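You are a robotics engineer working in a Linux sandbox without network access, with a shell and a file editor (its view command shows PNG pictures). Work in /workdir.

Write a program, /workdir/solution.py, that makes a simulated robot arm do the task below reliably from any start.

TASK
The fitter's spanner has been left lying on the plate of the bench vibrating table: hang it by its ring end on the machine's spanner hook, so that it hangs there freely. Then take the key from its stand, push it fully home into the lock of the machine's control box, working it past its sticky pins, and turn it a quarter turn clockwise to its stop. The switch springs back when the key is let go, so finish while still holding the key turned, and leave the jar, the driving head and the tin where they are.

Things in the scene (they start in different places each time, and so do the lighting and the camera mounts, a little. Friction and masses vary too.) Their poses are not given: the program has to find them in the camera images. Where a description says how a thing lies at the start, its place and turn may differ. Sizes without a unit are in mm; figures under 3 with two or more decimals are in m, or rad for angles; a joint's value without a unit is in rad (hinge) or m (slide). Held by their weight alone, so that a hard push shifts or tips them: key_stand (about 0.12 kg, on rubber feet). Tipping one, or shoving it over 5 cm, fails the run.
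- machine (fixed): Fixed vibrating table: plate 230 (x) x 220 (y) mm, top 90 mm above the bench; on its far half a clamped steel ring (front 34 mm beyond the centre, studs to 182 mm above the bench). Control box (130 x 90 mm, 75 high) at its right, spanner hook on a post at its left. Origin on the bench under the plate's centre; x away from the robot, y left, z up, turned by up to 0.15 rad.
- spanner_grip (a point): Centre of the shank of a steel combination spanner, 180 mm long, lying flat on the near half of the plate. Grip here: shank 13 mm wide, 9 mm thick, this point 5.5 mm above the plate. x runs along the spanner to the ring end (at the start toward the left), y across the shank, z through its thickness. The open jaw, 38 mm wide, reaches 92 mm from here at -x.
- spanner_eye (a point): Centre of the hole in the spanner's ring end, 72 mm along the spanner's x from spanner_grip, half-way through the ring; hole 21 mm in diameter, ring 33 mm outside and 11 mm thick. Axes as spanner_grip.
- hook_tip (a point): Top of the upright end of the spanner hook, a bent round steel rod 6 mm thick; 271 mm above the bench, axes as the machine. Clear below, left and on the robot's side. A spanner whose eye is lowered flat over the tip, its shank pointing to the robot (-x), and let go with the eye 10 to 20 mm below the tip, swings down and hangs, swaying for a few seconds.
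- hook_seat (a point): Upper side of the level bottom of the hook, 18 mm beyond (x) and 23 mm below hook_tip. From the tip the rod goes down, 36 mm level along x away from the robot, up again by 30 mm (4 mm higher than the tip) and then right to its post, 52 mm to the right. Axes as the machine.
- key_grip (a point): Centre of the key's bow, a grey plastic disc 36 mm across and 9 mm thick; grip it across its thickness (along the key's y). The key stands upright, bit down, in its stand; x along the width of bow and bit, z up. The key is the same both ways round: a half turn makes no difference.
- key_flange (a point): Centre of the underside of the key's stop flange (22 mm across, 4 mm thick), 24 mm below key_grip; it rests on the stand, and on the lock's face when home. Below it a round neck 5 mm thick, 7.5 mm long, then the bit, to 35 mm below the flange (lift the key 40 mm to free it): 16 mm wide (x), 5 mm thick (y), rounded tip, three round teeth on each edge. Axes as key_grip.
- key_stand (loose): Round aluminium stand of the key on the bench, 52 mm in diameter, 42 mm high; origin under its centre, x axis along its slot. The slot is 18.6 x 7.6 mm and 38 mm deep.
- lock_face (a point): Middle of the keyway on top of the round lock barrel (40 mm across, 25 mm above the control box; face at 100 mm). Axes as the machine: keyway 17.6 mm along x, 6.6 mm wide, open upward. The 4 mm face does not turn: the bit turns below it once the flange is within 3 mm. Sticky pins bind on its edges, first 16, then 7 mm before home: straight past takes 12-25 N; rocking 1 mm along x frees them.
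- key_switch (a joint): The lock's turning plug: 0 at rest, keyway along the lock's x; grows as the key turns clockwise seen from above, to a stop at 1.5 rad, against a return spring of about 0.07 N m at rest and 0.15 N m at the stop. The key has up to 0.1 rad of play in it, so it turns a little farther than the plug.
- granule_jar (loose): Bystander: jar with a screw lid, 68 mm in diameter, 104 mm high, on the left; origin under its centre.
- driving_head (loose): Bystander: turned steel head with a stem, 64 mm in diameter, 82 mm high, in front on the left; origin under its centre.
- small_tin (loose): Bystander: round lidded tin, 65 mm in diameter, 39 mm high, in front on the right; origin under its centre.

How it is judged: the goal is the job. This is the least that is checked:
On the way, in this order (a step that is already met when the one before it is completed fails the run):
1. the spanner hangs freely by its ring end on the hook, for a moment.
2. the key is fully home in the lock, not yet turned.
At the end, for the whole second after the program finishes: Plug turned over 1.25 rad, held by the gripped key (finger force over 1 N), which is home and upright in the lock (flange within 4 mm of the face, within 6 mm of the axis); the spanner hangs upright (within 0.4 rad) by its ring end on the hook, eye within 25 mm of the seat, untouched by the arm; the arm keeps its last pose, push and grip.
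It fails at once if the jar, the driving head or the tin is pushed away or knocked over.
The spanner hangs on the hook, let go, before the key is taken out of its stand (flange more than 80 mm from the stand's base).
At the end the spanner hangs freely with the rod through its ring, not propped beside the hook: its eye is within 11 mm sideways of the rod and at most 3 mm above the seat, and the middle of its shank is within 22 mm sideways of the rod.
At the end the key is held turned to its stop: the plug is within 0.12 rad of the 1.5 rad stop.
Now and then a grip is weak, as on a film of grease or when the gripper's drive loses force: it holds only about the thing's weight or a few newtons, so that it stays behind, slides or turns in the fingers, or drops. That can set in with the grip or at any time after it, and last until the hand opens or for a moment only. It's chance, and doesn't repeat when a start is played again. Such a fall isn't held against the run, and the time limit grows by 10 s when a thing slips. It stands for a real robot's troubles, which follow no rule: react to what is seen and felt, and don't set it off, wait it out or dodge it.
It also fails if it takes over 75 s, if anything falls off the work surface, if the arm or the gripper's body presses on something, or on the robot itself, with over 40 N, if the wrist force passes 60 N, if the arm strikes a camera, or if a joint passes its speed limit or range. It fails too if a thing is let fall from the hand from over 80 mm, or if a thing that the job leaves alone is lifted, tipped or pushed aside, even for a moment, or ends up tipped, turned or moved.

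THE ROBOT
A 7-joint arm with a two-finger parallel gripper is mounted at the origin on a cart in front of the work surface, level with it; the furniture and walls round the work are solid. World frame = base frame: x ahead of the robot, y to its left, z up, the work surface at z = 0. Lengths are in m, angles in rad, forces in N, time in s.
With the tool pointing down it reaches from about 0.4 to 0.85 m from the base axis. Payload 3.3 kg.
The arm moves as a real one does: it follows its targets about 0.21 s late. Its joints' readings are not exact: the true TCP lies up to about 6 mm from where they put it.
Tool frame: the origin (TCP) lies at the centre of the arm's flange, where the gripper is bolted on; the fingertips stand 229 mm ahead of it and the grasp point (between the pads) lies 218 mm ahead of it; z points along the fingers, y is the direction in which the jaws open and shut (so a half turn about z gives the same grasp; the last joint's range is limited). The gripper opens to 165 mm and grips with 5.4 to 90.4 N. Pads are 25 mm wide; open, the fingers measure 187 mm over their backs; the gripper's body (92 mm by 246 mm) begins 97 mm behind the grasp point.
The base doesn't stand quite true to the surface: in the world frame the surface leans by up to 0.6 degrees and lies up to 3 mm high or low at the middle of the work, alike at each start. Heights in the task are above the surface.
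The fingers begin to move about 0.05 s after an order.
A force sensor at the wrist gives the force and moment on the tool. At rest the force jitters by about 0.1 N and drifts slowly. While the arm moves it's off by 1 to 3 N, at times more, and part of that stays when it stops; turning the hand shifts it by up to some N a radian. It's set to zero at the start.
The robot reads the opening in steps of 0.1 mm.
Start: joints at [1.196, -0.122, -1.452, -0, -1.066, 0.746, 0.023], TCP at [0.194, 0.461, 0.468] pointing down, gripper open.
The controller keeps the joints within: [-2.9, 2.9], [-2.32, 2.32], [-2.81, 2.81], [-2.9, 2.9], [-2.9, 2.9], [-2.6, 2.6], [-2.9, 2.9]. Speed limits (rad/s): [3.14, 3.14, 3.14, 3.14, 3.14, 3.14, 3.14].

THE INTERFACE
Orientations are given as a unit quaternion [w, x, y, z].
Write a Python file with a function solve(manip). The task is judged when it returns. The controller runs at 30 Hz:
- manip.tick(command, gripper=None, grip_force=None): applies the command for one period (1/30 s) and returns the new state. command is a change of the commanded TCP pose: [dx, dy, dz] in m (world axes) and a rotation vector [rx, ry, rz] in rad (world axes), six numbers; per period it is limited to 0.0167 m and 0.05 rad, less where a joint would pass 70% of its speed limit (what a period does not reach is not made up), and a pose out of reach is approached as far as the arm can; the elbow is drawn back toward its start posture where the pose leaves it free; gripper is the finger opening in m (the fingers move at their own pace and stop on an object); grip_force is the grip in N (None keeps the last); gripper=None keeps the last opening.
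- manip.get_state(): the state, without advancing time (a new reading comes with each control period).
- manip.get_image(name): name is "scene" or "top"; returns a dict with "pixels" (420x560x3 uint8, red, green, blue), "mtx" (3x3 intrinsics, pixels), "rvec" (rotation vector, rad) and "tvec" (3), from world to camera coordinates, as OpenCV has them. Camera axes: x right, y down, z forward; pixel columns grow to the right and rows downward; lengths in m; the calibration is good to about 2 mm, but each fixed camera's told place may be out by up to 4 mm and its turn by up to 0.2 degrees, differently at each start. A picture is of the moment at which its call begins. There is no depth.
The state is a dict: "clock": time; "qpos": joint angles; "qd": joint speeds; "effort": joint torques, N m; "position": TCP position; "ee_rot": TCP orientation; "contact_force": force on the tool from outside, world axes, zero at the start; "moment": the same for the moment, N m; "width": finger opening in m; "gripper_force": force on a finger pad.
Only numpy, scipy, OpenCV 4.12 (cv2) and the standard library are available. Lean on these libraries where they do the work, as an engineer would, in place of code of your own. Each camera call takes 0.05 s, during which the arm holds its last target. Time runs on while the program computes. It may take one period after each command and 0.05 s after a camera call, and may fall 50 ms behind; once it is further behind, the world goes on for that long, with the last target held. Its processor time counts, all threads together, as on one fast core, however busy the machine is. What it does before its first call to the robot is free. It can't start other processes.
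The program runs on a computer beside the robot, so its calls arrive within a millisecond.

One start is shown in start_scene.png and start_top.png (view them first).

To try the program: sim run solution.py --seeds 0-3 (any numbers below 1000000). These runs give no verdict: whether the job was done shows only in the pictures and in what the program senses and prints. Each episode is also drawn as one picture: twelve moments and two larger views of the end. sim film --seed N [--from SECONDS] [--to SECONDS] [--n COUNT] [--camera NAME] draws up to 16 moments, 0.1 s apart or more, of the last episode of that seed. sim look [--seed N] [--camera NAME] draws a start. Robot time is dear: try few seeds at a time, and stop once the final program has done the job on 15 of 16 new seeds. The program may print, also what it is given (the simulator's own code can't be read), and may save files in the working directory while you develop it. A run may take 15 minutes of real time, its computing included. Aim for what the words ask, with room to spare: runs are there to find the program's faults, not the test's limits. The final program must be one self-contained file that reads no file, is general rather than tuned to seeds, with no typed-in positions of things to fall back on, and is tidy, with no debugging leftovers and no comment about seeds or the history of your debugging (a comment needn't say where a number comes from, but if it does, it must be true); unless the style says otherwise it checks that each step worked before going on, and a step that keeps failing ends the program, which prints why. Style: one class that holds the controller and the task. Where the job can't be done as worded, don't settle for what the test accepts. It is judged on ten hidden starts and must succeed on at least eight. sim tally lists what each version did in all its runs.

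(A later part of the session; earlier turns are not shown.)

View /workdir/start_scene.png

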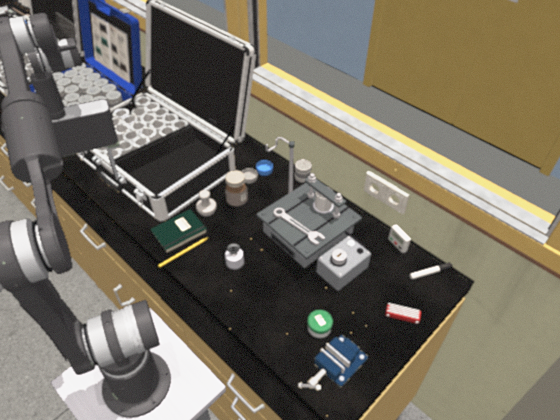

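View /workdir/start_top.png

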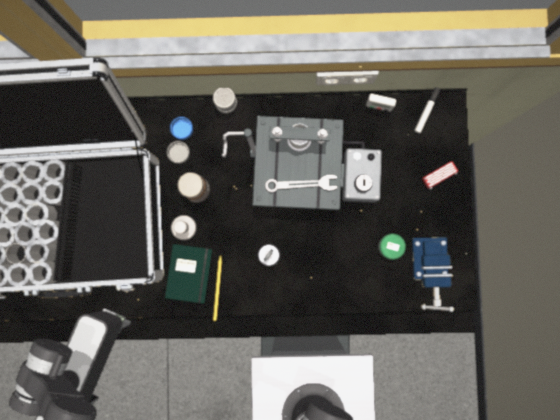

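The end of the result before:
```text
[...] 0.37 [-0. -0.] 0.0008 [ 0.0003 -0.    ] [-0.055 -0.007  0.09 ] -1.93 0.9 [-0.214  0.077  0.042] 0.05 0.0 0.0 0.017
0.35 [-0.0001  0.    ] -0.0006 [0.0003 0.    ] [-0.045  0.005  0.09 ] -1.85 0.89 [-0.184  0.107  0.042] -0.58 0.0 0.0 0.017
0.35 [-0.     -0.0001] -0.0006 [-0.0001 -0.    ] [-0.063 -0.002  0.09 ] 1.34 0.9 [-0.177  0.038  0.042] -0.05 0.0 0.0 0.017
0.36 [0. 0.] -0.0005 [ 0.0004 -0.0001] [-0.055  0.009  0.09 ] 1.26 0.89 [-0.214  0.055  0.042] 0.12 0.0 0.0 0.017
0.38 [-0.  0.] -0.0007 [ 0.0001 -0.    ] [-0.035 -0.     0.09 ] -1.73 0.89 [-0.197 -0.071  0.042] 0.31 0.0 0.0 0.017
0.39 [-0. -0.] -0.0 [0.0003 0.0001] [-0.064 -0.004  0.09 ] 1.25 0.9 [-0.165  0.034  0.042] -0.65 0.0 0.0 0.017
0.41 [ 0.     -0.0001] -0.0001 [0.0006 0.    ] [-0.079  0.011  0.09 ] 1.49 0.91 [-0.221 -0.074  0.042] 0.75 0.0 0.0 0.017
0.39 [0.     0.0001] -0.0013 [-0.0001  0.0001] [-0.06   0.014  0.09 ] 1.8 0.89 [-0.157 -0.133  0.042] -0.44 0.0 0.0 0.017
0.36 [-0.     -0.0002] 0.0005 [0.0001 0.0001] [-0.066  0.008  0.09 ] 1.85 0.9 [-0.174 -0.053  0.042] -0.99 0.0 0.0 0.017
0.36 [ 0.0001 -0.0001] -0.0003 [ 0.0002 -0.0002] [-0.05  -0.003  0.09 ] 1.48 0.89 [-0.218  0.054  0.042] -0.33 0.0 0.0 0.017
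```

```bash
cd /workdir; rm data/run_*; sim run dev/run.py --seeds 8,10-16 > o.txt; grep -v -E "drawn|printed|find_sp|namespace" o.txt | cut -c1-170
```

```text
seed 8: ran (44.9 s, 0.23 s of it while the program computed)
  peaks (forces smoothed over 0.04 s; joint_speed as a share of its limit): {'wrist_N': 19.92, 'joint_speed': 0.48}
     14.0 s    plan_spanner_grip (np.float64(0.0), np.float64(0.0), np.float64(0.017)) [ -45.  -168.6  132.9] load [-0.  -0.   0.5  0. ]
     18.3 s    pick_spanner True [-48.2  -3.3 273.4] load [ 0.   0.  -0.2  0. ]
     24.0 s    thread_spanner True [-97.1 169.5 260. ] load [-0.  -0.   0.1 -0. ]
     25.8 s    spanner_hangs True [-154.9  168.4  290.1] load [-0.1  0.   1.8  0. ]
     25.8 s  the spanner hangs on the hook
     30.4 s    pick_key None [-217.5   54.1  158.9] load [-0.1 -0.   2.7 -0. ]
     33.8 s    enter_keyway True [ -44.6 -168.1  144.8] load [1. 0. 0. 0.]
     40.6 s    work_key_home True [ -42.4 -167.8  120.6] load [-1.2  0.5  8.8 -0. ]
     43.6 s    turn_key True [ -44.9 -169.7  120.7] load [ 0.1 -0.2  7.6  0.6]
     43.6 s  the key is held at its stop, turned by 1.69 rad with 0.58 N m
    /workdir/data/run_1682.pk
seed 10: ran (48.44 s, 0.26 s of it while the program computed)
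  peaks (forces smoothed over 0.04 s; joint_speed as a share of its limit): {'wrist_N': 18.39, 'joint_speed': 0.47}
     14.3 s    plan_spanner_grip (np.float64(0.0), np.float64(0.0), np.float64(0.017)) [ -44.9 -168.5  132.9] load [0.  0.  0.5 0. ]
     18.7 s    pick_spanner True [-36.9   8.9 273.6] load [ 0.  -0.  -0.4 -0. ]
     24.2 s    thread_spanner True [-97.2 169.3 260.8] load [ 0.  -0.  -0.3 -0. ]
     27.3 s    spanner_hangs True [-155.6  169.4  290.9] load [-0.  -0.   1.3 -0. ]
     27.3 s  the spanner hangs on the hook
     31.6 s    pick_key None [-173.9  187.   159. ] load [-0.  -0.   1.4  0. ]
     35.8 s    enter_keyway True [ -44.1 -168.2  150.4] load [3.6 0.1 1.3 0. ]
     44.2 s    work_key_home True [ -40.5 -167.8  120.5] load [-0.1  0.   8.9 -0. ]
     47.1 s    turn_key True [ -45.1 -171.7  120.5] load [ 0.1 -0.1  8.7  0.6]
     47.1 s  the key is held at its stop, turned by 1.68 rad with 0.60 N m
    /workdir/data/run_1679.pk
seed 11: ran (47.08 s, 0.32 s of it while the program computed)
  peaks (forces smoothed over 0.04 s; joint_speed as a share of its limit): {'wrist_N': 19.77, 'joint_speed': 0.49}
     14.0 s    plan_spanner_grip (np.float64(-0.015), np.float64(-0.05), np.float64(0.012)) [ -44.8 -168.2  132.9] load [ 0.   0.  -0.6  0. ]
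     18.2 s    pick_spanner True [-34.6 -11.3 273.7] load [ 0.1 -0.1 -1.8 -0. ]
     24.9 s    thread_spanner True [-112.3  169.1  261.7] load [ 0.1  0.  -0.4  0. ]
     28.1 s    spanner_hangs True [-170.7  169.3  291.9] load [ 0.1 -0.   2.   0. ]
     28.1 s  the spanner hangs on the hook
     33.0 s    pick_key None [-200.4  -44.1  158.9] load [ 0.5 -0.   2.6  0. ]
     36.1 s    enter_keyway True [ -44.3 -168.2  144.9] load [ 1.5 -0.   0.2  0. ]
     42.8 s    work_key_home True [ -42.1 -167.7  120.1] load [-0.1  0.1  8.2 -0. ]
     45.7 s    turn_key True [ -44.9 -169.9  120.2] load [ 0.2 -0.2  7.5  0.6]
     45.7 s  the key is held at its stop, turned by 1.69 rad with 0.56 N m
    /workdir/data/run_1681.pk
seed 12: ran (49.52 s, 0.32 s of it while the program computed)
  peaks (forces smoothed over 0.04 s; joint_speed as a share of its limit): {'wrist_N': 25.02, 'joint_speed': 0.48}
     14.0 s    plan_spanner_grip (np.float64(0.0), np.float64(0.0), np.float64(0.017)) [ -44.9 -168.2  132.9] load [ 0.   0.1  0.1 -0. ]
     18.3 s    pick_spanner True [-57.4  -8.7 273.6] load [ 0.   0.1 -0.5 -0. ]
     23.8 s    thread_spanner True [-97.4 169.1 260.8] load [ 0.  -0.  -0.1  0. ]
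     27.0 s    spanner_hangs True [-155.3  169.4  290.9] load [-0.  -0.1  1.7  0. ]
     27.0 s  the spanner hangs on the hook
     31.8 s    pick_key None [-172.9    5.6  158.9] load [-0.   0.   1.4 -0. ]
     35.6 s    enter_keyway True [ -43.5 -168.1  149.1] load [1.2 0.  9.6 0.1]
     45.2 s    work_key_home True [ -44.2 -168.4  132.5] load [ 1.6 -0.2  9.9 -0. ]
     48.2 s    turn_key True [ -45.2 -169.2  132.4] load [-0.1 -0.5 13.3  0.6]
     48.2 s  the key is held at its stop, turned by 1.69 rad with 0.59 N m
    WEAK 30.4 30.9 16 3 pick_key
    /workdir/data/run_1684.pk
seed 13: ran (46.18 s, 0.27 s of it while the program computed)
  peaks (forces smoothed over 0.04 s; joint_speed as a share of its limit): {'wrist_N': 19.11, 'joint_speed': 0.4}
     14.1 s    plan_spanner_grip (np.float64(0.0), np.float64(0.0), np.float64(0.017)) [ -44.7 -168.1  133.4] load [-0.   0.   0.3 -0. ]
     18.5 s    pick_spanner True [-53.4  -6.5 274.3] load [-0.  -0.  -0.8 -0. ]
     24.6 s    thread_spanner True [-96.9 169.7 261.3] load [ 0.6  0.3  0.1 -0. ]
     27.1 s    spanner_hangs True [-155.   169.3  291.4] load [-0.  -0.   2.2 -0. ]
     27.1 s  the spanner hangs on the hook
     31.8 s    pick_key None [-213.3   77.1  159.2] load [-0. -0.  2. -0.]
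     35.1 s    enter_keyway True [ -43.9 -168.2  145.2] load [ 2.2 -0.   0.4  0. ]
     42.0 s    work_key_home True [ -41.6 -168.5  120.8] load [0.  0.2 8.1 0. ]
     44.9 s    turn_key True [ -45.1 -170.8  120.8] load [ 0.2 -0.2  7.8  0.6]
     44.9 s  the key is held at its stop, turned by 1.68 rad with 0.57 N m
    /workdir/data/run_1719.pk
seed 14: ran (44.95 s, 0.25 s of it while the program computed)
  peaks (forces smoothed over 0.04 s; joint_speed as a share of its limit): {'wrist_N': 13.17, 'joint_speed': 0.4}
     14.4 s    plan_spanner_grip (np.float64(0.0), np.float64(0.0), np.float64(0.017)) [ -44.9 -168.2  132.8] load [ 0.   0.  -0.3  0. ]
     18.7 s    pick_spanner True [-30.2 -19.8 273.9] load [ 0.  -0.   0.4  0. ]
     23.9 s    thread_spanner True [-97.3 169.4 259.7] load [ 0.1  0.   0.1 -0. ]
     27.1 s    spanner_hangs True [-155.7  169.1  290. ] load [-0.   0.   1.4 -0. ]
     27.1 s  the spanner hangs on the hook
     31.6 s    pick_key None [-151.1  149.1  158.9] load [ 0. -0.  2. -0.]
     35.1 s    enter_keyway True [ -44.6 -168.   144.8] load [ 1.2 -0.1  0.4 -0. ]
     40.7 s    work_key_home True [ -42.5 -167.6  120.6] load [-0.   0.1 10.   0. ]
     43.6 s    turn_key True [ -44.9 -169.8  120.7] load [-0.1  0.1  9.7  0.6]
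     43.6 s  the key is held at its stop, turned by 1.69 rad with 0.58 N m
    /workdir/data/run_1722.pk
seed 15: ran (50.72 s, 0.3 s of it while the program computed)
  peaks (forces smoothed over 0.04 s; joint_speed as a share of its limit): {'wrist_N': 17.78, 'joint_speed': 0.4}
     14.1 s    plan_spanner_grip (np.float64(0.0), np.float64(0.0), np.float64(0.017)) [ -44.9 -168.1  132.9] load [ 0.  -0.  -0.8  0. ]
     18.4 s    pick_spanner True [-27.8 -11.7 274. ] load [ 0.  -0.  -0.5 -0. ]
     24.1 s    thread_spanner True [-97.4 169.2 260.8] load [ 0.1  0.  -0.5  0. ]
     25.4 s    spanner_hangs True [-154.7  170.4  290.4] load [-0.1  0.   1.4  0. ]
     25.4 s  the spanner hangs on the hook
     30.1 s    pick_key None [-173.7  179.9  159. ] load [ 0.1 -0.   0.8 -0. ]
     33.7 s    enter_keyway True [ -44.7 -168.2  144.8] load [0.9 0.  0.  0. ]
     38.6 s    work_key_home False [ -42.9 -168.2  127.5] load [-0.1  0.   5.5  0. ]
     38.6 s  the key is not held at its stop: gripping it afresh
     42.8 s    regrip_key None [ -45.1 -168.2  125.1] load [ 0.1  0.   0.  -0. ]
     46.5 s    work_key_home True [ -44.3 -168.3  117.3] load [-3.  -0.   7.4 -0. ]
     49.4 s    turn_key True [ -45.  -167.9  117.4] load [ 0.3 -0.1  5.8  0.6]
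     49.4 s  the key is held at its stop, turned by 1.69 rad with 0.61 N m
    WEAK 38.6 38.6 1 42 work_key_home
    /workdir/data/run_1735.pk
seed 16: ran (46.98 s, 0.21 s of it while the program computed)
  peaks (forces smoothed over 0.04 s; joint_speed as a share of its limit): {'wrist_N': 19.55, 'joint_speed': 0.4}
     14.0 s    plan_spanner_grip (np.float64(0.0), np.float64(0.0), np.float64(0.017)) [ -44.8 -168.1  132.9] load [-0.   0.  -0.6 -0. ]
     18.4 s    pick_spanner True [-53.2  -7.8 273.1] load [-0.  -0.   0.7 -0. ]
     24.2 s    thread_spanner True [-97.4 169.4 260.7] load [ 0.1 -0.   0.3 -0. ]
     27.4 s    spanner_hangs True [-155.5  169.4  290.9] load [-0.   0.   1.8 -0. ]
     27.4 s  the spanner hangs on the hook
     32.2 s    pick_key None [-145.7  169.3  159. ] load [ 0.1 -0.1  2.5 -0. ]
     35.9 s    enter_keyway True [ -44.6 -168.2  144.8] load [ 1.1 -0.   0.1 -0. ]
     42.7 s    work_key_home True [ -42.6 -167.9  120.2] load [ 0.   0.   8.1 -0. ]
     45.7 s    turn_key True [ -45.  -169.6  120.2] load [ 0.2 -0.1  7.5  0.6]
     45.7 s  the key is held at its stop, turned by 1.69 rad with 0.56 N m
    /workdir/data/run_1743.pk
8 run
```

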